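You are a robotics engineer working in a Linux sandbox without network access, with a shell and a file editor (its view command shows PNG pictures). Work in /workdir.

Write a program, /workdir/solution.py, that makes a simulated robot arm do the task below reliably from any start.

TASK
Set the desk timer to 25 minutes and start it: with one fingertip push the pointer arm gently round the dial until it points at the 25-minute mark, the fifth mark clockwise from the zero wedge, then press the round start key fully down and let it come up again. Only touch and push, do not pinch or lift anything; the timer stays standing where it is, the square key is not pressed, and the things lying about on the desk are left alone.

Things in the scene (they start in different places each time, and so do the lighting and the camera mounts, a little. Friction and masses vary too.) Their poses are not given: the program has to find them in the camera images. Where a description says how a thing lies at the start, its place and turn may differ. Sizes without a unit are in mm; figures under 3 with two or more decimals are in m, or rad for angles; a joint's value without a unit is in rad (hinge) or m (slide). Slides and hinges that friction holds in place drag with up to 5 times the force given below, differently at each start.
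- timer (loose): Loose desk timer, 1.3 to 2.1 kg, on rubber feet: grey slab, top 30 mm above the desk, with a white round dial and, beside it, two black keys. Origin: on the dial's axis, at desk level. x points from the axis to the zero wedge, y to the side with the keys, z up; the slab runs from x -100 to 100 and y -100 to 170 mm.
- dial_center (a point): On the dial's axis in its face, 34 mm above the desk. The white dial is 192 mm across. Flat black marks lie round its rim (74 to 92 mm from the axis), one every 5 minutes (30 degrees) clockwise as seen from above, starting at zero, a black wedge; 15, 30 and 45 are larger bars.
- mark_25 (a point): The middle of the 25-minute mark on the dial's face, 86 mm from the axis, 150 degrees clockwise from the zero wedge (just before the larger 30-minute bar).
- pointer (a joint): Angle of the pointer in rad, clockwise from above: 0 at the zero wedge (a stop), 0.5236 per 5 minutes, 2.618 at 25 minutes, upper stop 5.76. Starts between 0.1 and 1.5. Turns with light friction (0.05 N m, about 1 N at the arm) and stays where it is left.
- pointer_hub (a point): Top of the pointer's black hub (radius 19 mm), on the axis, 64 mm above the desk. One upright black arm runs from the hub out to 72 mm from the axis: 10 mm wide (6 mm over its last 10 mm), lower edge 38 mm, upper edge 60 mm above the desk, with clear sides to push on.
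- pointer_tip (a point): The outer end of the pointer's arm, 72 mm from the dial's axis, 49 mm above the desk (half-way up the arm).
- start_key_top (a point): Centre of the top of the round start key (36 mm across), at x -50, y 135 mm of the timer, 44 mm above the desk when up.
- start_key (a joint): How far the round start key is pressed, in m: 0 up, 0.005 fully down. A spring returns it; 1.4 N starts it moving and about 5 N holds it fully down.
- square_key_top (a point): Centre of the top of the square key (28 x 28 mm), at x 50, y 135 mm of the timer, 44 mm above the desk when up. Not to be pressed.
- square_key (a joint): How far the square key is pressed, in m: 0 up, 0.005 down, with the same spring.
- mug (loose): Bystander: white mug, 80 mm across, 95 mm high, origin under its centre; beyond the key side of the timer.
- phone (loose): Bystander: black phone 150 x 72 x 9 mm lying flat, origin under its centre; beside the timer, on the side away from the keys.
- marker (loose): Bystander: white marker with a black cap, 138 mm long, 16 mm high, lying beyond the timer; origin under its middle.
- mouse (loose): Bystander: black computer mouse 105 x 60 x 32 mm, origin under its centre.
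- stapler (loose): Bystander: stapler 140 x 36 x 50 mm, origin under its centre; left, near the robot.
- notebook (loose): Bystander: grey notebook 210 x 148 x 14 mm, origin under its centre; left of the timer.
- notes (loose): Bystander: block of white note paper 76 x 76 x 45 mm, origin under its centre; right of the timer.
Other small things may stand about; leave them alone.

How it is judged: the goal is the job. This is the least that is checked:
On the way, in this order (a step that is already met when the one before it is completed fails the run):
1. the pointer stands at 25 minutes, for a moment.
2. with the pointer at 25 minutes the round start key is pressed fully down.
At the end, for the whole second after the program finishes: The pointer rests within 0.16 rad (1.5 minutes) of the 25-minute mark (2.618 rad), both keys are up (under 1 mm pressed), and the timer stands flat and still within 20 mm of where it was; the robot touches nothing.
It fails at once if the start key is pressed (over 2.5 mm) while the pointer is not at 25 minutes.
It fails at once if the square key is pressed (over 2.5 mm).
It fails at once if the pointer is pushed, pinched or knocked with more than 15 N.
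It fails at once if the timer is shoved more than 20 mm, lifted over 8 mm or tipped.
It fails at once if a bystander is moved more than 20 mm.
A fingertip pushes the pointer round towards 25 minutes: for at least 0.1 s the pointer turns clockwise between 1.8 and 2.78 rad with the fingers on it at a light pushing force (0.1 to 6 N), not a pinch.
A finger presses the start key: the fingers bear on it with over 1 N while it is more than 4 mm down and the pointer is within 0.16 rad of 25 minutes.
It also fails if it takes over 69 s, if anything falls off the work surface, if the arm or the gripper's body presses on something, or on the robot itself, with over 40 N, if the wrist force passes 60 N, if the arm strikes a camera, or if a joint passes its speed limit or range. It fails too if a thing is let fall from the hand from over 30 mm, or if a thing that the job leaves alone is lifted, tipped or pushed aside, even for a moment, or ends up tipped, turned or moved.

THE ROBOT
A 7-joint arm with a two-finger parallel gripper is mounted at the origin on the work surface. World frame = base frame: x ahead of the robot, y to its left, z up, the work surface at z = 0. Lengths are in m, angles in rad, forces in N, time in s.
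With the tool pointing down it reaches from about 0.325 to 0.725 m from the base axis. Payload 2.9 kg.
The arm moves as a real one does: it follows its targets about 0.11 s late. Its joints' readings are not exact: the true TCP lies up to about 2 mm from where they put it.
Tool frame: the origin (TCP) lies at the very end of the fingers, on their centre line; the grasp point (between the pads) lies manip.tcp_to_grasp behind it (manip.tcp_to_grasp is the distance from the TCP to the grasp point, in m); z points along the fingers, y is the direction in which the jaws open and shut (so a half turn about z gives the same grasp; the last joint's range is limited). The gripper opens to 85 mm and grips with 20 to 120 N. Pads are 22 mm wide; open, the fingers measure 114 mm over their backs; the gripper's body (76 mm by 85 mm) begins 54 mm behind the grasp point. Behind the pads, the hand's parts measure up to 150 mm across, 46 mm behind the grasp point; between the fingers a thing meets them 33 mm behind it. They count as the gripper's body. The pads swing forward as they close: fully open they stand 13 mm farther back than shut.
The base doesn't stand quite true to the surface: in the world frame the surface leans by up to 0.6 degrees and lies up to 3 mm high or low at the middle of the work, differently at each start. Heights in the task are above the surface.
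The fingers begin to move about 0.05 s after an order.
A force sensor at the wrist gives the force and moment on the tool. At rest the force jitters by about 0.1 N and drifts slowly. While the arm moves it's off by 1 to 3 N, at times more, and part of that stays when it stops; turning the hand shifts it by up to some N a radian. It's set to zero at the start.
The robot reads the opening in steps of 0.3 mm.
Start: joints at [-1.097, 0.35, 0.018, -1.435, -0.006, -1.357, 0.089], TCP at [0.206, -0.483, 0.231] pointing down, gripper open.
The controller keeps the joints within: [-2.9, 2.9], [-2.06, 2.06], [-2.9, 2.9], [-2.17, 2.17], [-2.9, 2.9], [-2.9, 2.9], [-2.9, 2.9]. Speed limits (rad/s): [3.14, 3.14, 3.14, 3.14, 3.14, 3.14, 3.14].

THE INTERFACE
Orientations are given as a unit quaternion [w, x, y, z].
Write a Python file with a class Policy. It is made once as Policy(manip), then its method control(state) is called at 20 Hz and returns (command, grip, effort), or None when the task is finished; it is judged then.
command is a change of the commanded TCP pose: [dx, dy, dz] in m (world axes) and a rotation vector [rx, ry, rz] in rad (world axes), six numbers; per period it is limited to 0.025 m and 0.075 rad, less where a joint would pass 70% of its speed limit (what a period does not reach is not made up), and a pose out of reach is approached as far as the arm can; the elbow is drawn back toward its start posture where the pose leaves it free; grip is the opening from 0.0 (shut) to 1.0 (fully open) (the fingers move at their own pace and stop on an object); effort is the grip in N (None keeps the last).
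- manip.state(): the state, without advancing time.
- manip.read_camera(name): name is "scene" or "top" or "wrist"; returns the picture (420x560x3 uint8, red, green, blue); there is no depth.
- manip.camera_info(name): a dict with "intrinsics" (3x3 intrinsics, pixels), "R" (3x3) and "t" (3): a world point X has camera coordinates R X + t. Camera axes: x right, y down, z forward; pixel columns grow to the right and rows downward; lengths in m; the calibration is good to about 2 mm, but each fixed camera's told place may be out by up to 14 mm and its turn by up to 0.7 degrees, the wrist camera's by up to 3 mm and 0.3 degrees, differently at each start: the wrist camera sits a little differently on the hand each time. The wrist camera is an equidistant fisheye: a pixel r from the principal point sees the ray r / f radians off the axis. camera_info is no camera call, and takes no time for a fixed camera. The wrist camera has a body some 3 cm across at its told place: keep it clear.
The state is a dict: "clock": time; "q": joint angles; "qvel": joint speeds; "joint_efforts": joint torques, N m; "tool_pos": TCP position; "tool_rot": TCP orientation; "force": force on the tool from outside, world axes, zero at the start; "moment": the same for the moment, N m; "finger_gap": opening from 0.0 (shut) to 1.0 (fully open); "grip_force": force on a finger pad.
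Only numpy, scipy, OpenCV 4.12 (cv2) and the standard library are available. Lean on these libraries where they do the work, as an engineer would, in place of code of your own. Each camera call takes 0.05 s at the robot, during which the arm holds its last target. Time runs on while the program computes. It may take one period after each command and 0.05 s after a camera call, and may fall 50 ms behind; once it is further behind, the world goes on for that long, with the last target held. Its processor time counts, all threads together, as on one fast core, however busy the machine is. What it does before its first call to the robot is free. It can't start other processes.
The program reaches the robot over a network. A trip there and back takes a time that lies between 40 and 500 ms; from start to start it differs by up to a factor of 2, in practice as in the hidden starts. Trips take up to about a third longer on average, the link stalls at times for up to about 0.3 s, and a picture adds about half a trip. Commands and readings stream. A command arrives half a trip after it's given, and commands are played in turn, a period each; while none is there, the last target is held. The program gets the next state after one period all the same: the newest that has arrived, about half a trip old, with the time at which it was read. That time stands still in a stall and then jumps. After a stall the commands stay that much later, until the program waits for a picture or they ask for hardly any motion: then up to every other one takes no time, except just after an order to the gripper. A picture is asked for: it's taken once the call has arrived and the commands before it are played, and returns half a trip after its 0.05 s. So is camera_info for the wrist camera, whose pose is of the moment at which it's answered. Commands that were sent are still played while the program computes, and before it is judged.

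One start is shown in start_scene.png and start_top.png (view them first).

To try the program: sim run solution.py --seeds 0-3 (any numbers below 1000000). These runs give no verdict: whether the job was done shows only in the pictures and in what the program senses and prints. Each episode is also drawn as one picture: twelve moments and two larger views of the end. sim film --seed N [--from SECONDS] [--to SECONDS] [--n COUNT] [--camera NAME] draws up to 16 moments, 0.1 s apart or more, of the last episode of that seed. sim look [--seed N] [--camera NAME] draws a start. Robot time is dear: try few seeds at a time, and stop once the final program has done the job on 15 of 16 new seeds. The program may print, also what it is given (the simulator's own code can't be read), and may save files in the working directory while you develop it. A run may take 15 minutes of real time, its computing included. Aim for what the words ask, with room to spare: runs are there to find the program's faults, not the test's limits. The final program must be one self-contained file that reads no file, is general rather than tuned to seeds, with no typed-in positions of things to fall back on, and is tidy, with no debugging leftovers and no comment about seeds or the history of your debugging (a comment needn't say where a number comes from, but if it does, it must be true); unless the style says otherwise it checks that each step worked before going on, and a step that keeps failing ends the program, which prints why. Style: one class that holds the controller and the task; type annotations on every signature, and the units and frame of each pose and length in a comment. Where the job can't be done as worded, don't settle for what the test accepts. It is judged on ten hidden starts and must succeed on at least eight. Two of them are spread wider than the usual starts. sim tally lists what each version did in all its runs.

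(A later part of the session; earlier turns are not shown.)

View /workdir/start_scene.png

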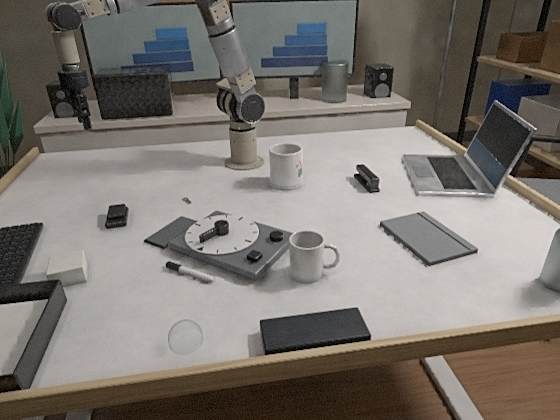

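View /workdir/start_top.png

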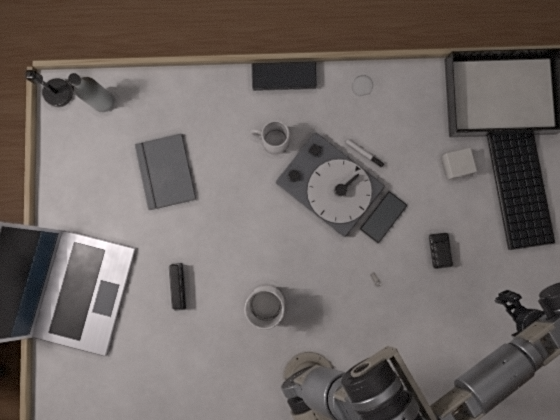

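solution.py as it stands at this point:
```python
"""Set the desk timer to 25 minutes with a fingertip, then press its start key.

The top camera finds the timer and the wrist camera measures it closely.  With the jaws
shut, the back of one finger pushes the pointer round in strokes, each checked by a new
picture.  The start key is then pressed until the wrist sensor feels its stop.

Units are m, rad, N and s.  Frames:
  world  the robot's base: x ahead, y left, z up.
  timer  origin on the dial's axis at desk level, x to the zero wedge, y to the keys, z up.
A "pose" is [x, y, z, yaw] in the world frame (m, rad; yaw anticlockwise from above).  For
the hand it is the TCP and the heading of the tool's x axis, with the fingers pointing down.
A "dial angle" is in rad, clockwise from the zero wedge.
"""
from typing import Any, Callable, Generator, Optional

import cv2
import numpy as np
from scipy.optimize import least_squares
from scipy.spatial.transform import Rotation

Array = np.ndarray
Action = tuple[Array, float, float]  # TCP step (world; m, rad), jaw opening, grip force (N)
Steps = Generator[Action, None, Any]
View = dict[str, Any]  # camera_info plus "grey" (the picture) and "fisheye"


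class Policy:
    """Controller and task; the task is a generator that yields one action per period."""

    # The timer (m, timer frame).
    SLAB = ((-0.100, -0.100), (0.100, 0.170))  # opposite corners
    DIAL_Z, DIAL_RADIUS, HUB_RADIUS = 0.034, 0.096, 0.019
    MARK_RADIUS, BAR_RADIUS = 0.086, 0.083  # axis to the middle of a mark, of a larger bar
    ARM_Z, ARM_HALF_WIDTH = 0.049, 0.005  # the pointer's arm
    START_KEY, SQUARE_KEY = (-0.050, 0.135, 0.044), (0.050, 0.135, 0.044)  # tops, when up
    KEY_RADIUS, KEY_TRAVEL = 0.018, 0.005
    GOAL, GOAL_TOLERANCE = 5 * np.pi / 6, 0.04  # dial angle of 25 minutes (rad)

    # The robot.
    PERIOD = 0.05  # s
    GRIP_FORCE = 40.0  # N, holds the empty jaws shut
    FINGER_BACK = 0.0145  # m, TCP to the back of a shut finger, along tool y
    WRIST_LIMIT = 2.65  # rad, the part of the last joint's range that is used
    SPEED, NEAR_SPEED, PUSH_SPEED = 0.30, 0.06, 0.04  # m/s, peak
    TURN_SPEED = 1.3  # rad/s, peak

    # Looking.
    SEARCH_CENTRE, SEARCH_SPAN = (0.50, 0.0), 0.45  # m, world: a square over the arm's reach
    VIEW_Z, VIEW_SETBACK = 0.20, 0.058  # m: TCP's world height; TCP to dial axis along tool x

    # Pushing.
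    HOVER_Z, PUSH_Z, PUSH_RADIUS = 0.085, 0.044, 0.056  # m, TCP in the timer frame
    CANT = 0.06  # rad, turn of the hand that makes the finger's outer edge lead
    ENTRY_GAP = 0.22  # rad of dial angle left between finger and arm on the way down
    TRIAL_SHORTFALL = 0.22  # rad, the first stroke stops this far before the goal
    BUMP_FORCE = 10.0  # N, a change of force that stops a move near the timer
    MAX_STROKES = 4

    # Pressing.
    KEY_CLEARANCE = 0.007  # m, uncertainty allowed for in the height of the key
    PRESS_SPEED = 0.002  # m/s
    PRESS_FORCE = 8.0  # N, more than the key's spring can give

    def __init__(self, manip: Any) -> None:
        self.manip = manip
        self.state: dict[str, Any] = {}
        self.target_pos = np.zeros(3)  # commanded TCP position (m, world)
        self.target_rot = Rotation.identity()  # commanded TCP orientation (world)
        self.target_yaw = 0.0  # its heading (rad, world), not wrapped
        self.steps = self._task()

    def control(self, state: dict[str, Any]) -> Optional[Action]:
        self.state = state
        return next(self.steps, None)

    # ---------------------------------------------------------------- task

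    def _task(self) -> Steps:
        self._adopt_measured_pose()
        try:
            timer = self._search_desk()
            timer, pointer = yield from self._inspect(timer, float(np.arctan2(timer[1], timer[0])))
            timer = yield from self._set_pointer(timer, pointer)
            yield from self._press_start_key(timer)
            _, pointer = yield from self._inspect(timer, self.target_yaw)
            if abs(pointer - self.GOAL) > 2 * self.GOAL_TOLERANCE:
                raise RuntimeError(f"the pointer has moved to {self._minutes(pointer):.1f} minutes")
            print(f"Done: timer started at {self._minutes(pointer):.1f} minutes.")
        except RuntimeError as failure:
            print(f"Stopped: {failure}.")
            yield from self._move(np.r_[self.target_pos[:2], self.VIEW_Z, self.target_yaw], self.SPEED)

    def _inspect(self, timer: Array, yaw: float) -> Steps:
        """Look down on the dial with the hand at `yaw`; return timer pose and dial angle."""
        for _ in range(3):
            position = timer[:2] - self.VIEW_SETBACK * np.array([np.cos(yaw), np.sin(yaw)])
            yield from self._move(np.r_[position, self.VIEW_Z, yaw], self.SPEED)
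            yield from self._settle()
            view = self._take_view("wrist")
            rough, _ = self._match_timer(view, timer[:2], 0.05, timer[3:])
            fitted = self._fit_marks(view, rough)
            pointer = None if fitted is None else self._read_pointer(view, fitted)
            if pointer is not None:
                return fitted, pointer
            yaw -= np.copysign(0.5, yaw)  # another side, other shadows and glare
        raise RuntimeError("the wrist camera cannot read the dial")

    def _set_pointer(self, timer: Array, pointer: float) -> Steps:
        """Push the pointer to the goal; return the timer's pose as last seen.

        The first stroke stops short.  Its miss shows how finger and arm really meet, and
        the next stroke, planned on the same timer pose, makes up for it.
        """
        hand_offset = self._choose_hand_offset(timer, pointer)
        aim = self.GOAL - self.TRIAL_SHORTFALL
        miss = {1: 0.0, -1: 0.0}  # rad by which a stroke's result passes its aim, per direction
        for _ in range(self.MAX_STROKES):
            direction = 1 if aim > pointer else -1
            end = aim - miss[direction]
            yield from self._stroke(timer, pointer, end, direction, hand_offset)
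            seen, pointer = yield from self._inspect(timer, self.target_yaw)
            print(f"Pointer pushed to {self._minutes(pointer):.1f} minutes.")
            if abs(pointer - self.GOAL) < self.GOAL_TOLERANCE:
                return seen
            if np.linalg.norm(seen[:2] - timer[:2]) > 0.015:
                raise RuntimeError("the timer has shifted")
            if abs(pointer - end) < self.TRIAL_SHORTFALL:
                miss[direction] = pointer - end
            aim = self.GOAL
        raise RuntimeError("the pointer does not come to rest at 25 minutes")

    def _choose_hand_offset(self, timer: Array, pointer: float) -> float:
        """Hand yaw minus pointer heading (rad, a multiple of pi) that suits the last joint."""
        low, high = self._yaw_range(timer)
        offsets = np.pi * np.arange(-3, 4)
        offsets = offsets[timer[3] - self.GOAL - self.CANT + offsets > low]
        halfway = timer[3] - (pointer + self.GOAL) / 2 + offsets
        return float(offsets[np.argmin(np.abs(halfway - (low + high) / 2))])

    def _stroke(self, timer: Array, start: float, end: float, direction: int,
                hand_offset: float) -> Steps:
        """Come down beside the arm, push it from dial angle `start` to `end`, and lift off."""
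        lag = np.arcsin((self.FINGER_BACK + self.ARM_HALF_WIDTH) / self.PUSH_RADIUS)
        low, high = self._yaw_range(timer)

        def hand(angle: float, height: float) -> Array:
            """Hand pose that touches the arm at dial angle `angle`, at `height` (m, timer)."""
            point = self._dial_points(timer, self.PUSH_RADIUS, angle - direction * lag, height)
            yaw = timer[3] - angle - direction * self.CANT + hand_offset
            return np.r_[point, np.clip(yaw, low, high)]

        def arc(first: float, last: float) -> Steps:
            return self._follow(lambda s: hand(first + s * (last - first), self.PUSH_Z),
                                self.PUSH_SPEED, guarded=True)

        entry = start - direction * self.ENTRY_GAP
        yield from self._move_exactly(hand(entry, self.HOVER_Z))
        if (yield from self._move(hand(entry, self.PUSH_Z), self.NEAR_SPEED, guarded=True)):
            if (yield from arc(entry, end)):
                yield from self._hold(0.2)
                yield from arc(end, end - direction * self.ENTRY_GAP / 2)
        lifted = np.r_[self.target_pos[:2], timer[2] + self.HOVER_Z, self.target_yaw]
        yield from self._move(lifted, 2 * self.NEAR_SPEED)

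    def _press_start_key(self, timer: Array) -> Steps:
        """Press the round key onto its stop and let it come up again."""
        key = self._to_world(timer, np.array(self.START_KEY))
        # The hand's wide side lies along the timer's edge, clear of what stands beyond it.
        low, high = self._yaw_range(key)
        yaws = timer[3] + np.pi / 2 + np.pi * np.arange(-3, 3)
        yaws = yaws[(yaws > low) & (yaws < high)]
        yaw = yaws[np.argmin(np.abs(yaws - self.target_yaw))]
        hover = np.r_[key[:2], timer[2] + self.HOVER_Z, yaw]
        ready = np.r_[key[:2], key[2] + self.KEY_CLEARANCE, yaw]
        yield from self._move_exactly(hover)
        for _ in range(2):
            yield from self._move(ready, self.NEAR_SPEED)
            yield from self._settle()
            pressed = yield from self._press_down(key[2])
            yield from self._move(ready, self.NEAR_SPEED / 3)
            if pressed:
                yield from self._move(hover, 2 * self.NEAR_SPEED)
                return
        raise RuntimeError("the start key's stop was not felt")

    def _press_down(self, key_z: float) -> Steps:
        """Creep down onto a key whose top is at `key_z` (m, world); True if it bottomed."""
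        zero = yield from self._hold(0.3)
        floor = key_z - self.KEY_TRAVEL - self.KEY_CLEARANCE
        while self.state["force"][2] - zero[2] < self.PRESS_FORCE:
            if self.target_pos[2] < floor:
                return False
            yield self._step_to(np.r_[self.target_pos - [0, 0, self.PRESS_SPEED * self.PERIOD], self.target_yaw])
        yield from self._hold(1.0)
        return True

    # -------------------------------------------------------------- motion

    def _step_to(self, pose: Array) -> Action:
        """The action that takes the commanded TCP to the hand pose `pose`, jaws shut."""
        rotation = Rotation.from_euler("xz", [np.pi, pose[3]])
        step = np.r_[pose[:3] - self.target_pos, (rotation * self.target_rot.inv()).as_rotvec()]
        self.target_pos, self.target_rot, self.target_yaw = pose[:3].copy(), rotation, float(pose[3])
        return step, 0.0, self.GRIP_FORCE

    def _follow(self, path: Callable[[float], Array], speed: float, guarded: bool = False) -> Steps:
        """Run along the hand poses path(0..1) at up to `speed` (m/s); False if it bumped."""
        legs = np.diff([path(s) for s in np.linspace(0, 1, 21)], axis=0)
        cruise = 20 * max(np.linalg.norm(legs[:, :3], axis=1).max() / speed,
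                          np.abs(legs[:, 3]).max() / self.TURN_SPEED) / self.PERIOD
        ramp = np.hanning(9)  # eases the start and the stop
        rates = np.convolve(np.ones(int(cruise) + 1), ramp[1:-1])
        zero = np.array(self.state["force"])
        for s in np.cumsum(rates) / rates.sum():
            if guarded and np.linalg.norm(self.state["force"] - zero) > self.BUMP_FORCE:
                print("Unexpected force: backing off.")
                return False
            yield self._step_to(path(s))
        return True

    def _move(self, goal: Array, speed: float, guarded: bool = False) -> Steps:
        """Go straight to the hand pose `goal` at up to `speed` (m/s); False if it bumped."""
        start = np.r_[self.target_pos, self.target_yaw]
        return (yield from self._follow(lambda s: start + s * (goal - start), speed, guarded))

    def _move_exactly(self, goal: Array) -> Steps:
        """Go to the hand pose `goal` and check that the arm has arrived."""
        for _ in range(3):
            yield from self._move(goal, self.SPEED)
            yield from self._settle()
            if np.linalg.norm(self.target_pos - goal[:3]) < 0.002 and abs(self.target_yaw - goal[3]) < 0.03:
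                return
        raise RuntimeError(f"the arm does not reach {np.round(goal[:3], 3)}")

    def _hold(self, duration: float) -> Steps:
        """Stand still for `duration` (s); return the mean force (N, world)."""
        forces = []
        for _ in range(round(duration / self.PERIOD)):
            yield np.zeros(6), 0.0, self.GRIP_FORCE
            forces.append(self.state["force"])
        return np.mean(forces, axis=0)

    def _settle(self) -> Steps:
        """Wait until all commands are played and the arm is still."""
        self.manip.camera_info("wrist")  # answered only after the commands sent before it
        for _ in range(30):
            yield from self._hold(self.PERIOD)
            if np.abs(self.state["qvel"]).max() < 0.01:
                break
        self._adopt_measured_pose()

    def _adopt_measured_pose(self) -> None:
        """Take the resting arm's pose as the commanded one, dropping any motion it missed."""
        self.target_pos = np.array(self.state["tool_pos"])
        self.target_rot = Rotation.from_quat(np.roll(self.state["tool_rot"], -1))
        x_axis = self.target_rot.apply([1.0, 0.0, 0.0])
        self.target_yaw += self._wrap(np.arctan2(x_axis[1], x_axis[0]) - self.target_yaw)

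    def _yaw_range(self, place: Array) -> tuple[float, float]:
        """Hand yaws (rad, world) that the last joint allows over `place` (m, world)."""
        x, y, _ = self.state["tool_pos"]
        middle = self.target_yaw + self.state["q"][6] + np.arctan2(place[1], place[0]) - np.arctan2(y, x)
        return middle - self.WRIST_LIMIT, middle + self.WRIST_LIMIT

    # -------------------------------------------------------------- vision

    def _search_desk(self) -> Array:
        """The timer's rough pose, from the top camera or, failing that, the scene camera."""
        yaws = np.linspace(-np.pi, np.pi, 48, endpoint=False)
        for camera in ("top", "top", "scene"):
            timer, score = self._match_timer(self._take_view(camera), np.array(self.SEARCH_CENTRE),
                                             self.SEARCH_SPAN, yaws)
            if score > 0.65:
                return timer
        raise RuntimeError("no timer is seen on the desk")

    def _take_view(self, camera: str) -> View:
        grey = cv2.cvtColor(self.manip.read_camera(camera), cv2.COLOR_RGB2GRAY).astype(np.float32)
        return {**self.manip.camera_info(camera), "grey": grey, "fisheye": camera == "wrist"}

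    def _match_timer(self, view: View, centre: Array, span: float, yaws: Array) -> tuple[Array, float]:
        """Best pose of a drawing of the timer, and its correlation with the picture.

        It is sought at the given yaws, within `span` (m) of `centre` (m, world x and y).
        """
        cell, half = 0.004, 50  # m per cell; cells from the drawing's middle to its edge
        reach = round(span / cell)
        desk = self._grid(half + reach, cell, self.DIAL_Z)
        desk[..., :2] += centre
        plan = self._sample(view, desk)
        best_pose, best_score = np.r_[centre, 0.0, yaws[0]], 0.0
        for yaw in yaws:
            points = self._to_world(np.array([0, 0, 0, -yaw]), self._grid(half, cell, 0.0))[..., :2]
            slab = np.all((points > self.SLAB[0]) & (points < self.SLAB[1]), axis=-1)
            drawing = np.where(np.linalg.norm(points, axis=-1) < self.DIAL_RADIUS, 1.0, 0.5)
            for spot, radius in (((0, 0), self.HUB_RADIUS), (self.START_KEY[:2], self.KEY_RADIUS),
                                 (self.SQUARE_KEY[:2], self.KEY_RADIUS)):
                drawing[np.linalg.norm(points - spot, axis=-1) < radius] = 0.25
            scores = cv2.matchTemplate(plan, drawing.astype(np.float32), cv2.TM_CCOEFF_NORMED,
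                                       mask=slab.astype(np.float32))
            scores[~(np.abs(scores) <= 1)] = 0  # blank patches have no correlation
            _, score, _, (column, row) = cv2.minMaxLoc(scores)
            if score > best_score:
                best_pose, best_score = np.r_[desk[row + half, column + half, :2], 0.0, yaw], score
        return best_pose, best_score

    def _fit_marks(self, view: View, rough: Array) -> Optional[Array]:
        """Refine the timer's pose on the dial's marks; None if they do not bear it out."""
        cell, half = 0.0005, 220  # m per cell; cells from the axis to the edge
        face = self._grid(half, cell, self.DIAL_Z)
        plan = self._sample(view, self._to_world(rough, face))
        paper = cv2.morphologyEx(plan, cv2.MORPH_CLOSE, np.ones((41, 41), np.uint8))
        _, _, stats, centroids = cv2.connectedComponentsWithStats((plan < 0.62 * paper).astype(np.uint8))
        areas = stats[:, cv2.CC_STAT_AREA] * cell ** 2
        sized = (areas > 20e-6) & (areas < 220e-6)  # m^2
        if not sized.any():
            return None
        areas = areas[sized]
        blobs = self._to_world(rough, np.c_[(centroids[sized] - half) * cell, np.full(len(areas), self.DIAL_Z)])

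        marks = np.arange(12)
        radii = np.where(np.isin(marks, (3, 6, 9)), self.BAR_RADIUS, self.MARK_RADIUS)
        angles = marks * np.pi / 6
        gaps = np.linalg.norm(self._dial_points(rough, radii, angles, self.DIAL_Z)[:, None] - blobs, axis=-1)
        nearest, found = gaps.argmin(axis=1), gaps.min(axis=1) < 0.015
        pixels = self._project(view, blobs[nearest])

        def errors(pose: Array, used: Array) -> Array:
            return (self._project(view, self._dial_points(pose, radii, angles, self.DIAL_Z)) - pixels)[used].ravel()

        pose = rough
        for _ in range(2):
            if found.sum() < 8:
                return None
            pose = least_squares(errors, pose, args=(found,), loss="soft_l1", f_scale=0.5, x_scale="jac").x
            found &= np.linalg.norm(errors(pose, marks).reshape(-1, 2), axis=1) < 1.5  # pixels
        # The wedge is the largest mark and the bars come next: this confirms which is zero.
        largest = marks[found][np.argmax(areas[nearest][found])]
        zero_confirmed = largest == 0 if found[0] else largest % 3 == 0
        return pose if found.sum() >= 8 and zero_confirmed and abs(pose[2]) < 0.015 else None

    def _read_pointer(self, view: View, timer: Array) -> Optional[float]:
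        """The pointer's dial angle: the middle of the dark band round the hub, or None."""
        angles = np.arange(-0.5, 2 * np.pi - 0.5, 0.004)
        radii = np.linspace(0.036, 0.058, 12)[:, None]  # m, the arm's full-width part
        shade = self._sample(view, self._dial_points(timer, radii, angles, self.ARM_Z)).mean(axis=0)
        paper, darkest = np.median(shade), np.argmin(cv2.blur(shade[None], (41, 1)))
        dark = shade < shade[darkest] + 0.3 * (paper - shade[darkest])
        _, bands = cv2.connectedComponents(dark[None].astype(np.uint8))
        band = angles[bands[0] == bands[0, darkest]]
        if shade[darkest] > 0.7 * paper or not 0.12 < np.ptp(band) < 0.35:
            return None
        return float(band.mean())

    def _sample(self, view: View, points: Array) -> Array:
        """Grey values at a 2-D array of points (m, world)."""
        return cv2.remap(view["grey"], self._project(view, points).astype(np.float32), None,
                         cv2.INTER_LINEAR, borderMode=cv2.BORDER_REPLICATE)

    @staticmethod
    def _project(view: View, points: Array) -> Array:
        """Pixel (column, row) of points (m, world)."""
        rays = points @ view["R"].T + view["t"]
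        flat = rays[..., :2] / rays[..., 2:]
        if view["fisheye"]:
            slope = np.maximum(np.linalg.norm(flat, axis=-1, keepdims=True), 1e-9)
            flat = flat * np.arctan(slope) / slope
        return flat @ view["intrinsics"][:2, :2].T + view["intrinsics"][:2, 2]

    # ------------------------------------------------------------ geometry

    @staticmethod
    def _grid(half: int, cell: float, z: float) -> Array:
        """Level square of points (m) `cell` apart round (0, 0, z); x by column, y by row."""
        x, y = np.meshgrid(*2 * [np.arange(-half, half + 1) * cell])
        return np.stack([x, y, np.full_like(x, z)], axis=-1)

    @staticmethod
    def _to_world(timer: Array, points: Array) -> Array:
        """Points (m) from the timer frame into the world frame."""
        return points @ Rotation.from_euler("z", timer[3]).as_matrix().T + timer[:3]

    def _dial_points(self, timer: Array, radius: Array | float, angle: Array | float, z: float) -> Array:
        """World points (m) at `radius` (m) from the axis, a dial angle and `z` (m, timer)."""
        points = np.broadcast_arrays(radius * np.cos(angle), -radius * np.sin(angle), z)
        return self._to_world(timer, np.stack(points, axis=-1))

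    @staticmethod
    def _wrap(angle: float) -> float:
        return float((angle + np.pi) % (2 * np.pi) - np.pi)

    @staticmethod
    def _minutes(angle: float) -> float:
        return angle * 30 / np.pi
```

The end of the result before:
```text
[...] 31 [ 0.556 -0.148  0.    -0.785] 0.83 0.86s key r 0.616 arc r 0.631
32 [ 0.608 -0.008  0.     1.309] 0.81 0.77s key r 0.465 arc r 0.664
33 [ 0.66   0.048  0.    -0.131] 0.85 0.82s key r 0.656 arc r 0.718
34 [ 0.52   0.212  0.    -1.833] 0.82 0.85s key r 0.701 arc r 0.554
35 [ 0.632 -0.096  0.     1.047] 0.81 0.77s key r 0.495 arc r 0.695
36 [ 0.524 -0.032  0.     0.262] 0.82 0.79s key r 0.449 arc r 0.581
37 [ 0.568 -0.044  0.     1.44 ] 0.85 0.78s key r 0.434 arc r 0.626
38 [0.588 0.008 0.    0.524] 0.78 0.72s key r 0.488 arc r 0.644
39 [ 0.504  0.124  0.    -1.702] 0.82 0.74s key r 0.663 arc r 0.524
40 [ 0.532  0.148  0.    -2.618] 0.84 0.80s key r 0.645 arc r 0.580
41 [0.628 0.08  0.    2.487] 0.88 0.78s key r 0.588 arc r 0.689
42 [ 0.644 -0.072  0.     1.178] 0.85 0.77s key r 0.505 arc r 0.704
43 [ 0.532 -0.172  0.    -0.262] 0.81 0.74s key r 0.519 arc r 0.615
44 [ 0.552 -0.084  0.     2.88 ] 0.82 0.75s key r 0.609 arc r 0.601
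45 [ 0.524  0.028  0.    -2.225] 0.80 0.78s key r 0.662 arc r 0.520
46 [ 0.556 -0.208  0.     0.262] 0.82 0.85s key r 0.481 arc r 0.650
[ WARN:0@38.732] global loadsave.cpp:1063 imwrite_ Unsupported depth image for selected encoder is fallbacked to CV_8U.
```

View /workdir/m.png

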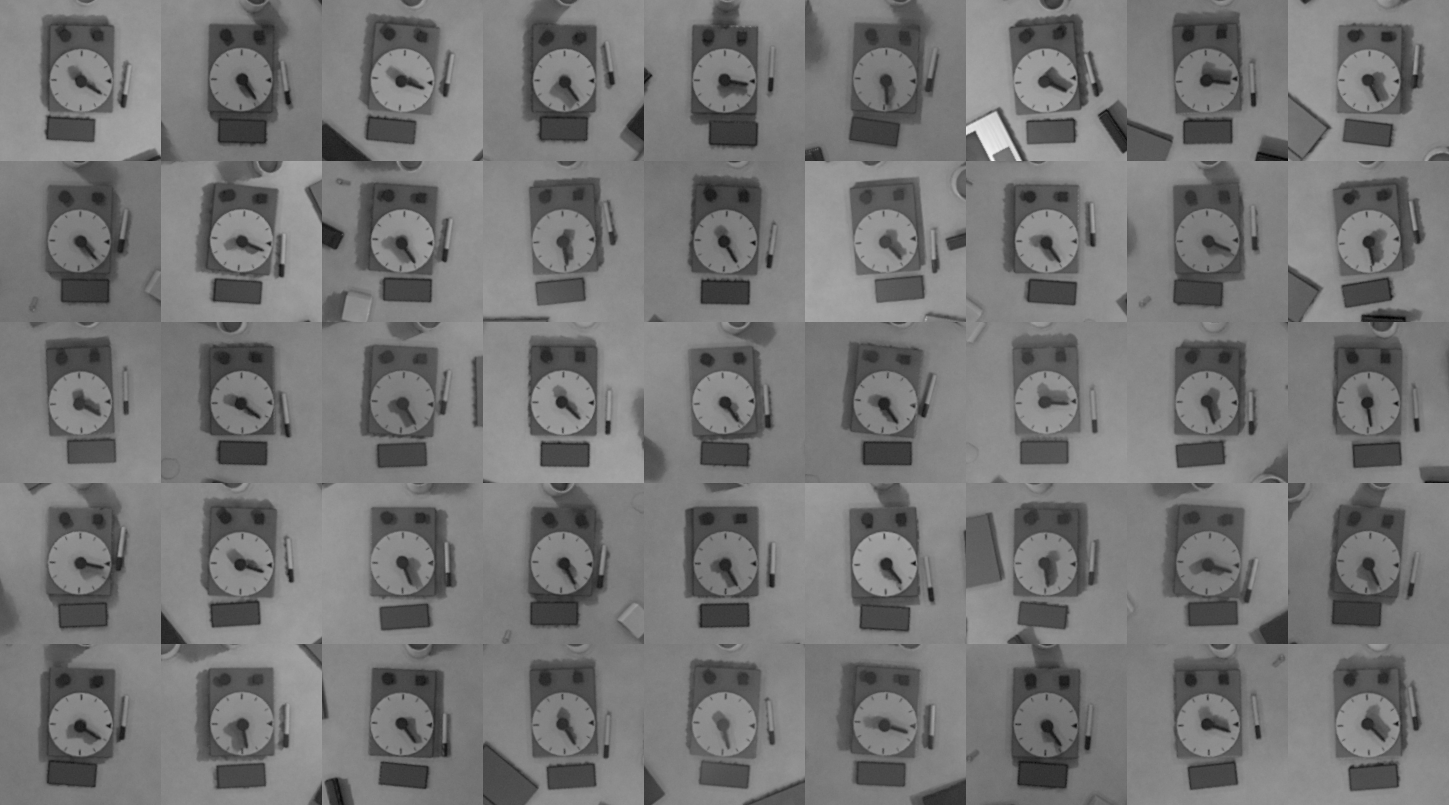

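```bash
cd /workdir; python - <<'E'
s=open('solution.py').read()
s=s.replace('''from the top camera or, failing that, the scene camera."""''','''from the top camera."""''')
s=s.replace('''for camera in ("top", "top", "scene"):
            timer, score = self._match_timer(self._take_view(camera), np''','''for _ in range(3):
            timer, score = self._match_timer(self._take_view("top"), np''').replace("score > 0.65","score > 0.6")
a=s.index("    def _fit_marks"); b=s.index("    def _read_pointer")
s=s[:a]+'''    def _find_marks(self, view: View, rough: Array) -> tuple[Array, Array]:
        """Middles (m, world) and areas (m^2) of the dark spots round the dial's rim."""
        cell, half = 0.0005, 220  # m per cell; cells from the axis to the edge
        plan = self._sample(view, self._to_world(rough, self._grid(half, cell, self.DIAL_Z)))
        paper = cv2.morphologyEx(plan, cv2.MORPH_CLOSE, np.ones((41, 41), np.uint8))
        _, _, stats, centroids = cv2.connectedComponentsWithStats((plan < 0.62 * paper).astype(np.uint8))
        areas, spots = stats[:, cv2.CC_STAT_AREA] * cell ** 2, (centroids - half) * cell
        kept = (areas > 20e-6) & (areas < 220e-6)
        kept &= np.abs(np.linalg.norm(spots, axis=1) - self.MARK_RADIUS) < 0.012
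        return self._to_world(rough, np.c_[spots, np.full(len(spots), self.DIAL_Z)][kept]), areas[kept]

    def _fit_marks(self, view: View, rough: Array) -> Optional[Array]:
        """Refine the timer's pose on the dial's marks; None if they do not bear it out."""
        spots, areas = self._find_marks(view, rough)
        if len(spots) < self.MIN_MARKS:
            return None
        # The marks' spacing gives the yaw up to a twelfth of a turn.  The large marks, at
        # the quarters, settle that up to a quarter turn, and the rough yaw does the rest.
        bearings = np.arctan2(spots[:, 1] - rough[1], spots[:, 0] - rough[0]) - rough[3]
        twelfths = np.angle(np.exp(12j * bearings).sum()) / 12 + np.array([-1, 0, 1]) * np.pi / 6
        turn = twelfths[np.argmax(np.cos(4 * (bearings - twelfths[:, None])) @ (areas - np.median(areas)))]
        marks = np.round((turn - bearings) * 6 / np.pi) % 12
        radii = np.where(np.isin(marks, (3, 6, 9)), self.BAR_RADIUS, self.MARK_RADIUS)
        pixels = self._project(view, spots)

        def errors(pose: Array, used: Array) -> Array:
            expected = self._dial_points(pose, radii, marks * np.pi / 6, self.DIAL_Z)
            return (self._project(view, expected) - pixels)[used].ravel()

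        pose, every = rough + [0, 0, 0, turn], np.ones(len(spots), bool)
        good = every
        for _ in range(2):
            pose = least_squares(errors, pose, args=(good,), loss="soft_l1", f_scale=0.3, x_scale="jac").x
            good = np.linalg.norm(errors(pose, every).reshape(-1, 2), axis=1) < 1.5  # pixels
            if good.sum() < self.MIN_MARKS:
                return None
        wedge_is_zero = 0 not in marks[good] or marks[good][np.argmax(areas[good])] == 0
        return pose if wedge_is_zero and abs(pose[2]) < 0.015 else None

'''+s[b:]
s=s.replace("\n\n    # Pushing.","\n    MIN_MARKS = 8  # of the dial's twelve\n\n    # Pushing.")
open('solution.py','w').write(s)
E
cat solution.py dev_tail.py > dev.py; sim run dev.py --seeds 0
```

```text
seed 0: ran (40.33 s, 0.69 s of it while the program computed)
  peaks (forces smoothed over 0.04 s; joint_speed as a share of its limit): {'wrist_N': 12.97, 'joint_speed': 0.39}
  printed:
    top [ 0.6   -0.128  0.     0.   ]
    t=4.4 [ 0.5935 -0.1282  0.0043  0.0491] ptr 1.284 yaw -0.21 views 1
    stroke [1.284 2.398 1.    3.142]
    t=15.3 [ 0.5912 -0.1287  0.0042  0.0494] ptr 2.362 yaw 0.84 views 1
    Pointer pushed to 22.6 minutes.
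    stroke [2.362 2.654 1.    3.142]
    t=21.3 [ 0.5916 -0.1277  0.0043  0.0502] ptr 2.578 yaw 0.59 views 1
    Pointer pushed to 24.6 minutes.
    press True Fpk 12.2 depth 5.9 dur 8.4
    t=38.5 [ 0.59   -0.1305  0.0045  0.0492] ptr 2.578 yaw 1.62 views 1
    Done: timer started at 24.6 minutes.
    d/run_1799214487533.pkl q7max 2.15 rmax 0.661
seed 0 drawn, picture: /workdir/pics/film_2_0.png
1 run
```

View /workdir/pics/film_2_0.png

```bash
cd /workdir; cat > lg.py <<'E'
import pickle,sys,glob,numpy as np
np.set_printoptions(precision=1,suppress=True,linewidth=200)
L,V=pickle.load(open(sorted(glob.glob('d/run_*'))[int(sys.argv[1])],'rb'))
for i,(ph,s,p,y) in enumerate(L):
    if ph in sys.argv[2].split(',') and i%int(sys.argv[3])==0: print(ph,'%.2f'%s['clock'],p*1e3,s['tool_pos']*1e3,s['force'],'%.2f'%y,'%.3f'%abs(s['qvel']).max())
E
python lg.py -1 stroke,press,up 3; python -c "import matplotlib"
```

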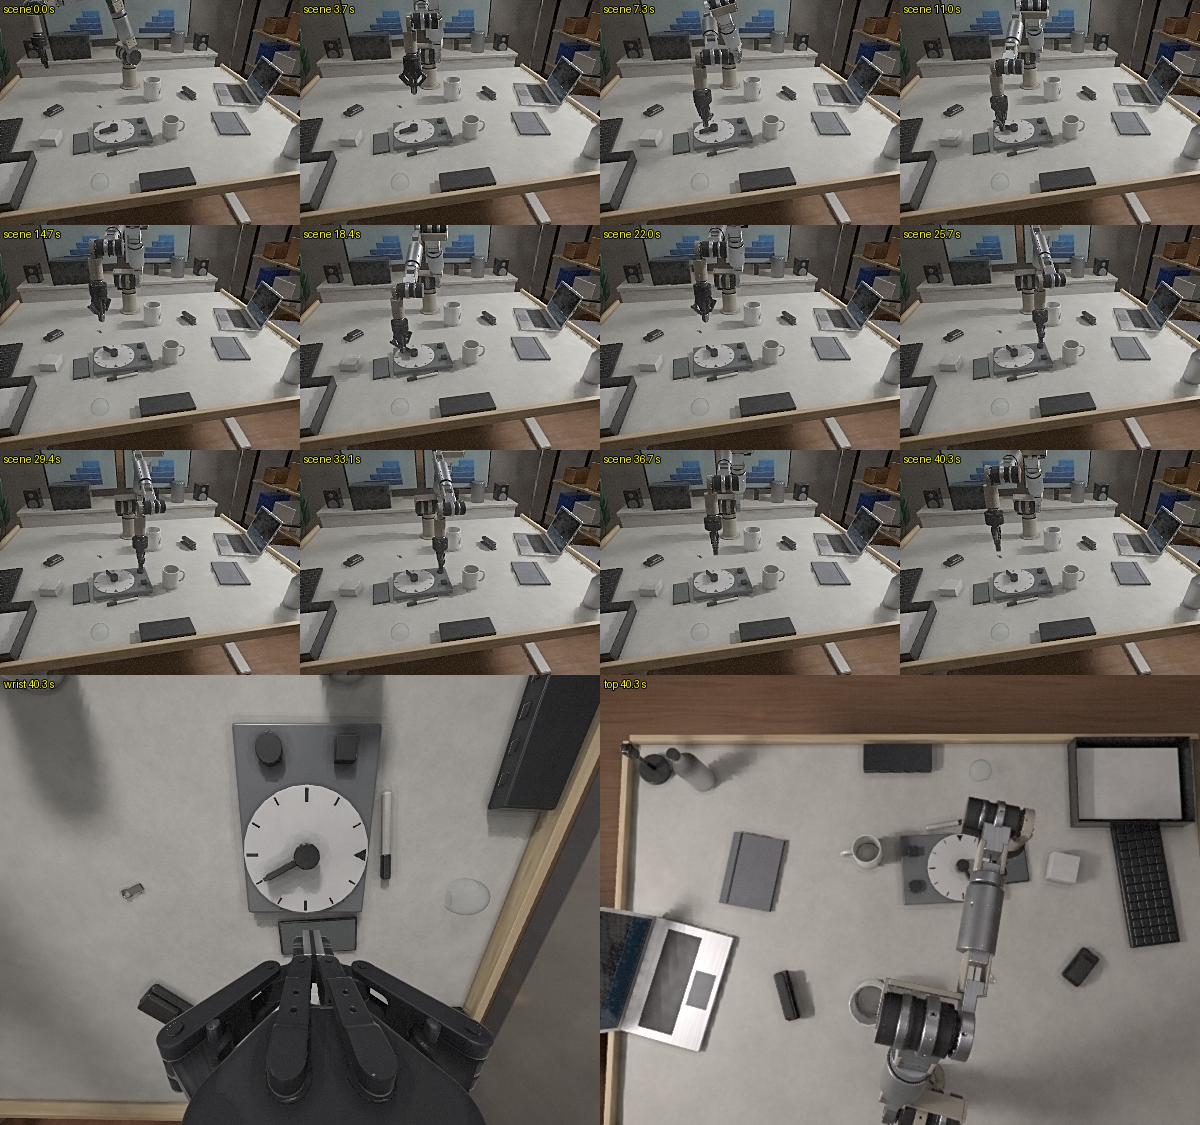

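```text
stroke 4.80 [ 544.4 -118.5  200.9] [ 542.7 -118.4  202.7] [-1.6 -0.2 -0.3] -0.17 0.002
stroke 4.97 [ 550.8 -121.5  193.2] [ 543.2 -118.6  202.5] [-1.7 -0.3  0.1] -0.02 0.198
stroke 5.12 [ 558.7 -125.2  183.8] [ 544.9 -119.   199.3] [-2.4 -0.4  0.1] 0.17 0.717
stroke 5.27 [ 566.7 -129.   174.3] [ 549.9 -120.9  191.5] [-1.3 -1.6  0.1] 0.36 1.158
stroke 5.42 [ 574.6 -132.7  164.9] [ 557.6 -124.5  182.1] [-2.5 -0.5 -1. ] 0.55 1.232
stroke 5.57 [ 582.5 -136.4  155.5] [ 565.5 -128.3  172.6] [-2.7 -2.   0.5] 0.74 1.235
stroke 5.71 [ 590.4 -140.1  146. ] [ 572.9 -131.9  163.7] [-1.6 -2.5  0.6] 0.93 1.213
stroke 5.86 [ 598.3 -143.9  136.6] [ 580.3 -137.   154.2] [-2.  -2.2  0. ] 1.12 1.210
stroke 6.02 [ 606.2 -147.6  127.1] [ 587.4 -144.6  144.1] [-2.3 -2.   0.3] 1.31 1.210
stroke 6.16 [ 614.1 -151.3  117.7] [ 594.7 -148.7  135.1] [-2.5 -2.4  0.3] 1.50 1.202
stroke 6.32 [ 622.  -155.   108.2] [ 603.2 -152.   125.1] [-2.6 -3.5  0.6] 1.69 1.209
stroke 6.47 [ 629.9 -158.8   98.8] [ 611.3 -154.6  115.6] [-2.3 -3.4  0. ] 1.88 1.211
stroke 6.61 [ 636.3 -161.8   91.1] [ 618.7 -158.3  106.6] [-1.6 -3.3 -0.3] 2.03 1.206
stroke 6.77 [ 637.8 -162.5   89.3] [ 626.9 -162.2   96.6] [-0.9 -3.8 -0.5] 2.07 1.119
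stroke 7.05 [ 637.8 -162.5   89.3] [ 634.8 -166.3   88.8] [-0.6 -4.   0. ] 2.07 0.074
stroke 7.20 [ 637.8 -162.5   89.3] [ 636.4 -166.    89.4] [-0.6 -3.1 -0.1] 2.07 0.100
stroke 7.35 [ 637.8 -162.5   89.3] [ 637.1 -164.4   89.4] [-0.3 -3.3  0.1] 2.07 0.112
stroke 7.50 [ 637.8 -162.5   89.3] [ 637.6 -162.9   89.4] [-0.3 -3.7 -0.2] 2.07 0.122
stroke 7.65 [ 637.8 -162.5   89.3] [ 637.6 -163.2   89.4] [-0.3 -3.6 -0.1] 2.07 0.113
stroke 7.80 [ 637.8 -162.5   89.3] [ 637.6 -163.3   89.4] [-0.1 -3.2 -0.3] 2.07 0.108
stroke 7.95 [ 637.8 -162.5   89.3] [ 637.6 -163.3   89.4] [-0.2 -3.3 -0.3] 2.07 0.101
stroke 8.08 [ 637.8 -162.5   89.3] [ 637.6 -163.3   89.4] [-0.1 -3.4 -0.3] 2.07 0.089
stroke 8.25 [ 637.8 -162.5   89.3] [ 637.6 -163.3   89.4] [-0.3 -3.5  0. ] 2.07 0.089
stroke 8.39 [ 637.8 -162.5   89.3] [ 637.6 -163.3   89.4] [-0.4 -3.6 -0.2] 2.07 0.085
stroke 8.55 [ 637.6 -163.2   87.7] [ 637.6 -163.3   89.4] [-0.5 -3.3 -0.3] 2.07 0.079
stroke 8.69 [ 637.7 -163.1   80.6] [ 637.7 -163.3   89.3] [-0.4 -3.4 -0. ] 2.07 0.077
stroke 8.84 [ 637.7 -162.9   71.8] [ 638.1 -163.3   86.9] [-0.7 -3.3 -0. ] 2.07 0.080
stroke 9.00 [ 637.7 -162.8   63. ] [ 640.5 -163.9   80.9] [-0.5 -4.   0.7] 2.07 0.133
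stroke 9.15 [ 637.8 -162.6   54.3] [ 639.3 -163.3   71.1] [-0.3 -3.4  0.1] 2.07 0.116
stroke 9.29 [ 637.8 -162.5   48.9] [ 638.6 -162.8   62.1] [-0.1 -3.6 -0.4] 2.07 0.116
stroke 9.45 [ 637.8 -162.6   48.3] [ 638.6 -161.2   53. ] [-0.6 -3.5 -0.1] 2.07 0.087
stroke 9.60 [ 636.3 -164.3   48.3] [ 639.  -159.2   48.8] [-0.2 -3.4  0.3] 2.02 0.075
stroke 9.73 [ 632.6 -168.4   48.3] [ 637.8 -161.5   48.1] [-0.6 -3.6 -0.3] 1.93 0.085
stroke 9.89 [ 628.1 -172.2   48.3] [ 635.8 -164.    47.8] [-1.4 -3.5 -0.2] 1.82 0.418
stroke 10.05 [ 623.3 -175.6   48.3] [ 632.1 -168.4   46.8] [-1.  -2.6 -0.4] 1.72 0.557
stroke 10.20 [ 618.2 -178.5   48.3] [ 629.3 -171.2   45.4] [ 2.4 -2.4  3. ] 1.61 0.575
stroke 10.35 [ 612.7 -180.8   48.3] [ 624.4 -174.5   44. ] [ 2.2 -3.5  3.2] 1.50 0.586
stroke 10.50 [ 607.1 -182.5   48.3] [ 619.2 -177.6   44. ] [ 2.3 -3.2  3.9] 1.40 0.593
stroke 10.63 [ 601.3 -183.7   48.3] [ 614.3 -179.8   44. ] [ 2.7 -4.2  3.4] 1.29 0.600
stroke 10.79 [ 595.4 -184.2   48.3] [ 608.3 -181.8   44. ] [ 0.9 -4.2  3.2] 1.19 0.608
stroke 10.95 [ 589.5 -184.1   48.3] [ 602.1 -183.1   44. ] [ 2.3 -3.8  2.6] 1.08 0.616
stroke 11.10 [ 583.7 -183.3   48.3] [ 596.2 -183.7   44. ] [ 1.5 -4.3  2.3] 0.98 0.624
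stroke 11.23 [ 578.  -182.    48.3] [ 590.9 -183.6   44.1] [ 1.2 -2.7  2.5] 0.87 0.631
stroke 11.40 [ 572.8 -180.2   48.3] [ 584.4 -182.8   44.1] [ 1.4 -3.6  2.1] 0.77 0.640
stroke 11.53 [ 570.7 -179.3   48.3] [ 579.3 -181.6   44.1] [ 1.1 -3.5  2.1] 0.73 0.645
stroke 11.70 [ 570.6 -179.3   48.3] [ 574.  -179.7   44.1] [ 0.9 -3.5  1.8] 0.73 0.415
stroke 11.84 [ 570.6 -179.3   48.3] [ 571.7 -178.7   44.4] [ 1.8 -2.6 -1.6] 0.73 0.065
stroke 12.00 [ 572.3 -180.    48.3] [ 570.3 -178.6   45.8] [ 0.4 -3.2 -2.4] 0.77 0.053
stroke 12.15 [ 575.5 -181.2   48.3] [ 570.7 -178.9   47.4] [-1.7 -2.1 -0.1] 0.83 0.097
stroke 12.29 [ 576.3 -181.5   48.3] [ 571.3 -178.8   46.9] [-2.4 -1.7 -0.4] 0.84 0.317
stroke 12.45 [ 576.3 -181.5   51.7] [ 573.1 -180.4   47.3] [-2.5 -2.   0.4] 0.84 0.166
stroke 12.59 [ 576.3 -181.5   65.9] [ 575.  -181.1   48.2] [-2.2 -1.8 -0.2] 0.84 0.041
stroke 12.75 [ 576.3 -181.5   82.3] [ 575.  -181.    52.3] [-2.8 -2.2 -0.2] 0.84 0.144
stroke 12.90 [ 576.3 -181.5   89.1] [ 576.  -181.4   68.1] [-2.2 -2.  -0.4] 0.84 0.226
stroke 15.75 [ 556.9 -172.3  192.3] [ 554.9 -171.5  200. ] [-2.1 -2.4 -0.2] 0.85 0.001
stroke 15.92 [ 565.9 -176.   158.6] [ 555.4 -171.4  199.5] [-2.2 -2.1 -0.1] 0.90 0.071
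stroke 16.07 [ 576.8 -180.4  117.6] [ 560.  -173.5  188.4] [-1.5 -2.6  1.3] 0.95 0.366
stroke 16.21 [ 583.5 -183.1   92.1] [ 568.3 -176.9  155.8] [-2.  -3.  -0.1] 0.99 0.478
stroke 16.37 [ 584.3 -183.4   89.3] [ 578.5 -181.1  115. ] [-1.8 -3.6 -1. ] 0.99 0.364
stroke 16.69 [ 584.3 -183.4   89.3] [ 584.4 -183.9   90.9] [-2.5 -1.9 -0.2] 0.99 0.013
stroke 16.83 [ 584.5 -183.5   89.7] [ 584.5 -183.3   90. ] [-2.  -2.  -0.3] 0.99 0.007
stroke 16.98 [ 584.5 -183.5   84.2] [ 584.4 -183.3   89.4] [-1.6 -2.3  0.4] 0.99 0.012
stroke 17.14 [ 584.4 -183.5   75.3] [ 584.  -183.3   87.5] [-2.2 -1.8  0.4] 0.99 0.029
stroke 17.29 [ 584.4 -183.5   66.3] [ 585.1 -183.3   81.5] [-2.2 -2.6 -0. ] 0.99 0.113
stroke 17.43 [ 584.3 -183.4   57.3] [ 584.7 -183.    72.7] [-2.3 -2.7 -0.6] 0.99 0.123
stroke 17.59 [ 584.3 -183.4   50.1] [ 584.7 -182.9   63.1] [-2.2 -1.8 -0.5] 0.99 0.125
stroke 17.73 [ 584.3 -183.4   48.3] [ 584.2 -183.6   54.8] [-2.4 -2.  -0.4] 0.99 0.112
stroke 17.88 [ 583.2 -183.2   48.3] [ 584.  -183.5   48.7] [-1.9 -2.1 -0.7] 0.97 0.050
stroke 18.03 [ 578.7 -182.2   48.3] [ 584.1 -183.5   47.3] [-1.8 -2.3  0.2] 0.89 0.052
stroke 18.19 [ 573.2 -180.4   48.3] [ 581.7 -184.4   46. ] [-2.5 -3.2 -0.2] 0.78 0.381
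stroke 18.33 [ 568.  -178.    48.3] [ 576.2 -183.    42.6] [-1.7 -2.5  0.1] 0.68 0.580
stroke 18.49 [ 563.  -175.2   48.3] [ 570.3 -180.8   41.8] [-2.2 -1.9 -0.1] 0.58 0.565
stroke 18.64 [ 559.3 -172.5   48.3] [ 568.9 -180.1   42.3] [ 0.6 -3.3 -2.9] 0.50 0.414
stroke 18.79 [ 558.4 -171.8   48.3] [ 564.7 -178.5   42.6] [ 1.6 -2.8 -2.1] 0.48 0.615
stroke 18.94 [ 558.4 -171.8   48.3] [ 560.4 -175.5   42.7] [ 1.2 -3.  -2.7] 0.48 0.428
stroke 19.07 [ 558.6 -172.    48.3] [ 558.3 -173.8   43. ] [-0.  -3.9 -3.3] 0.48 0.116
stroke 19.23 [ 560.8 -173.7   48.3] [ 557.6 -174.7   45.5] [-2.4 -1.   0.3] 0.53 0.031
stroke 19.38 [ 563.1 -175.2   48.3] [ 558.1 -173.8   46.4] [-2.2 -3.1 -1.5] 0.58 0.077
stroke 19.54 [ 563.4 -175.4   48.6] [ 558.2 -173.6   46.2] [-2.1 -2.6  0.8] 0.59 0.327
stroke 19.68 [ 563.4 -175.4   55.4] [ 559.3 -173.5   46.1] [-2.6 -1.4 -0.5] 0.59 0.221
stroke 19.83 [ 563.4 -175.4   71.8] [ 562.  -174.7   47.6] [-2.3 -1.7 -0.3] 0.59 0.029
stroke 19.98 [ 563.4 -175.4   86. ] [ 562.  -174.5   49.5] [-2.3 -1.9 -1. ] 0.59 0.129
stroke 20.13 [ 563.4 -175.4   89.3] [ 562.7 -174.8   63.4] [-1.8 -2.1 -0.2] 0.59 0.226
press 25.77 [535.3   4.7  55.6] [535.2   4.6  55.5] [-1.2 -3.   0.3] 1.62 0.015
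press 25.93 [535.3   4.7  55.6] [534.8   4.6  55.2] [-1.3 -3.3  0.3] 1.62 0.028
press 26.07 [535.3   4.7  55.3] [534.3   4.6  54.9] [-1.3 -3.3  0.6] 1.62 0.028
press 26.22 [535.3   4.7  55. ] [533.8   4.5  54.4] [-1.6 -3.1 -0.2] 1.62 0.026
press 26.38 [535.3   4.7  54.7] [533.2   4.5  53.8] [-1.1 -3.4  0. ] 1.62 0.025
press 26.52 [535.3   4.7  54.4] [533.9   4.5  54. ] [-1.5 -3.  -0. ] 1.62 0.024
press 26.68 [535.3   4.7  54.1] [534.4   4.6  54.1] [-1.4 -3.3 -0.2] 1.62 0.023
press 26.82 [535.3   4.7  53.8] [534.5   4.6  54. ] [-1.6 -3.5 -0.1] 1.62 0.021
press 26.92 [535.3   4.7  53.5] [534.8   4.6  53.8] [-1.4 -3.3 -0.2] 1.62 0.021
press 26.92 [535.3   4.7  53.2] [534.8   4.6  53.8] [-1.4 -3.3 -0.2] 1.62 0.021
press 27.27 [535.3   4.7  52.9] [535.    4.6  53.5] [-1.2 -3.3 -0.1] 1.62 0.010
press 27.43 [535.3   4.7  52.6] [535.    4.6  53.3] [-1.2 -3.1 -0.2] 1.62 0.017
press 27.57 [535.3   4.7  52.3] [535.    4.6  53. ] [-1.3 -3.1 -0.1] 1.62 0.018
press 27.71 [535.3   4.7  52. ] [535.    4.6  52.7] [-1.6 -3.1  0.2] 1.62 0.017
press 27.88 [535.3   4.7  51.7] [535.    4.6  52.4] [-1.5 -3.2 -0. ] 1.62 0.016
press 28.02 [535.3   4.7  51.4] [535.1   4.6  52.1] [-1.4 -3.1 -0.1] 1.62 0.015
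press 28.18 [535.3   4.7  51.1] [535.1   4.6  51.8] [-1.5 -3.2 -0. ] 1.62 0.013
press 28.32 [535.3   4.7  50.8] [535.1   4.6  51.5] [-1.4 -3.3  0. ] 1.62 0.013
press 28.42 [535.3   4.7  50.5] [535.1   4.6  51.3] [-1.7 -2.9  0.3] 1.62 0.012
press 28.42 [535.3   4.7  50.2] [535.1   4.6  51.3] [-1.7 -2.9  0.3] 1.62 0.012
press 28.77 [535.3   4.7  49.9] [535.    4.6  50.6] [-1.4 -2.8 -0.2] 1.62 0.007
press 28.93 [535.3   4.7  49.6] [535.1   4.6  50.4] [-1.2 -3.2  0.1] 1.62 0.010
press 29.07 [535.3   4.7  49.3] [535.1   4.6  50.1] [-1.  -3.2 -0. ] 1.62 0.011
press 29.23 [535.3   4.7  49. ] [535.1   4.6  49.8] [-1.6 -3.5 -0.2] 1.62 0.009
press 29.38 [535.3   4.7  48.7] [535.1   4.6  49.5] [-1.4 -3.2 -0.1] 1.62 0.009
press 29.52 [535.3   4.7  48.4] [535.1   4.6  49.2] [-1.3 -3.  -0.3] 1.62 0.008
press 29.67 [535.3   4.7  48.1] [535.1   4.6  48.9] [-1.3 -3.1 -0.4] 1.62 0.008
press 29.82 [535.3   4.7  47.8] [535.1   4.6  48.6] [-1.4 -2.7 -0. ] 1.62 0.008
press 29.97 [535.3   4.7  47.5] [535.1   4.6  48.3] [-1.2 -2.7  0. ] 1.62 0.007
press 30.12 [535.3   4.7  47.2] [535.1   4.6  48. ] [-1.3 -2.8  0. ] 1.62 0.007
press 30.15 [535.3   4.7  46.9] [535.1   4.6  47.9] [-1.5 -3.3  0.1] 1.62 0.007
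press 30.43 [535.3   4.7  46.6] [535.1   4.6  47.5] [-1.3 -2.8  1.2] 1.62 0.009
press 30.57 [535.3   4.7  46.3] [535.1   4.6  47. ] [-1.4 -3.3  1.6] 1.62 0.011
press 30.73 [535.3   4.7  46. ] [535.1   4.6  46.5] [-1.4 -3.   2.1] 1.62 0.007
press 30.87 [535.3   4.7  45.7] [535.1   4.6  46.2] [-1.4 -2.9  2.7] 1.62 0.004
press 31.02 [535.3   4.7  45.4] [535.1   4.6  45.9] [-1.4 -2.9  2.6] 1.62 0.004
press 31.18 [535.3   4.7  45.1] [535.1   4.6  45.6] [-1.4 -2.7  2.8] 1.62 0.004
press 31.32 [535.3   4.7  44.8] [535.1   4.6  45.3] [-1.8 -2.9  2.9] 1.62 0.004
press 31.48 [535.3   4.7  44.5] [535.1   4.6  45. ] [-2.3 -2.8  3.2] 1.62 0.004
press 31.62 [535.3   4.7  44.2] [535.1   4.6  44.7] [-3.1 -2.8  3.5] 1.62 0.005
press 31.77 [535.3   4.7  43.9] [535.1   4.7  44.4] [-3.5 -2.9  3.8] 1.62 0.004
press 31.82 [535.3   4.7  43.6] [535.1   4.6  44.4] [-3.5 -2.8  3.8] 1.62 0.004
press 32.07 [535.3   4.7  43.3] [535.2   4.7  44. ] [-4.5 -2.8  3.8] 1.62 0.002
press 32.23 [535.3   4.7  43. ] [535.4   4.6  43.7] [-4.7 -2.6  4.1] 1.62 0.015
press 32.37 [535.3   4.7  42.7] [535.5   4.6  43.4] [-5.2 -2.6  4.4] 1.62 0.007
press 32.52 [535.3   4.7  42.4] [535.6   4.6  43.1] [-4.8 -2.7  4.5] 1.62 0.003
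press 32.67 [535.3   4.7  42.1] [535.8   4.6  42.9] [-5.1 -3.   4.6] 1.62 0.012
press 32.83 [535.3   4.7  41.8] [535.7   4.6  42.6] [-5.1 -2.8  6.3] 1.62 0.004
press 32.98 [535.3   4.7  41.5] [535.7   4.6  42.6] [-5.5 -2.9  7.1] 1.62 0.003
press 33.12 [535.3   4.7  41.3] [535.8   4.6  42.5] [-5.8 -2.5  9.8] 1.62 0.003
press 33.27 [535.3   4.7  41.3] [535.7   4.6  42.5] [-5.8 -2.8 11.1] 1.62 0.003
press 33.42 [535.3   4.7  41.3] [535.8   4.6  42.4] [-6.3 -2.4 12.2] 1.62 0.002
press 33.57 [535.3   4.7  41.3] [535.8   4.6  42.4] [-6.1 -2.3 11.9] 1.62 0.002
press 33.73 [535.3   4.7  41.3] [535.7   4.6  42.4] [-6.1 -2.4 12.3] 1.62 0.002
press 33.88 [535.3   4.7  41.3] [535.8   4.6  42.4] [-6.3 -2.6 12.1] 1.62 0.002
press 34.02 [535.3   4.7  41.3] [535.8   4.6  42.4] [-6.3 -2.6 11.9] 1.62 0.002
up 34.17 [535.3   4.7  41.4] [535.7   4.6  42.4] [-5.9 -2.5 12.1] 1.62 0.001
up 34.33 [535.2   4.7  43.2] [535.7   4.6  42.5] [-5.9 -2.5 11.5] 1.62 0.002
up 34.39 [535.2   4.7  45.9] [535.7   4.6  42.4] [-5.8 -2.5 11.6] 1.62 0.002
up 34.62 [535.1   4.7  48.7] [535.7   4.6  42.5] [-5.5 -2.6 11.2] 1.62 0.001
up 34.77 [535.    4.7  51.6] [535.7   4.6  42.5] [-4.  -2.5 10.7] 1.62 0.010
up 34.91 [535.    4.6  54.2] [535.6   4.6  42.5] [-1.1 -2.8  8.4] 1.62 0.004
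up 35.08 [534.9   4.6  55.3] [535.5   4.6  44.6] [ 1.7 -3.3  3.1] 1.62 0.095
up 35.21 [534.9   4.6  56.4] [533.4   4.5  48.3] [-1.7 -3.1  0.1] 1.62 0.092
up 35.38 [534.9   4.6  66.8] [533.7   4.6  52.5] [-1.  -3.1 -0.1] 1.62 0.026
up 35.52 [534.9   4.6  82.5] [534.1   4.6  54.9] [-1.2 -3.5 -0.1] 1.62 0.054
up 35.67 [534.9   4.6  89.1] [534.2   4.6  63.3] [-1.  -3.3 -0.4] 1.62 0.195
Traceback (most recent call last):
  File "<string>", line 1, in <module>
    import matplotlib
ModuleNotFoundError: No module named 'matplotlib'
```

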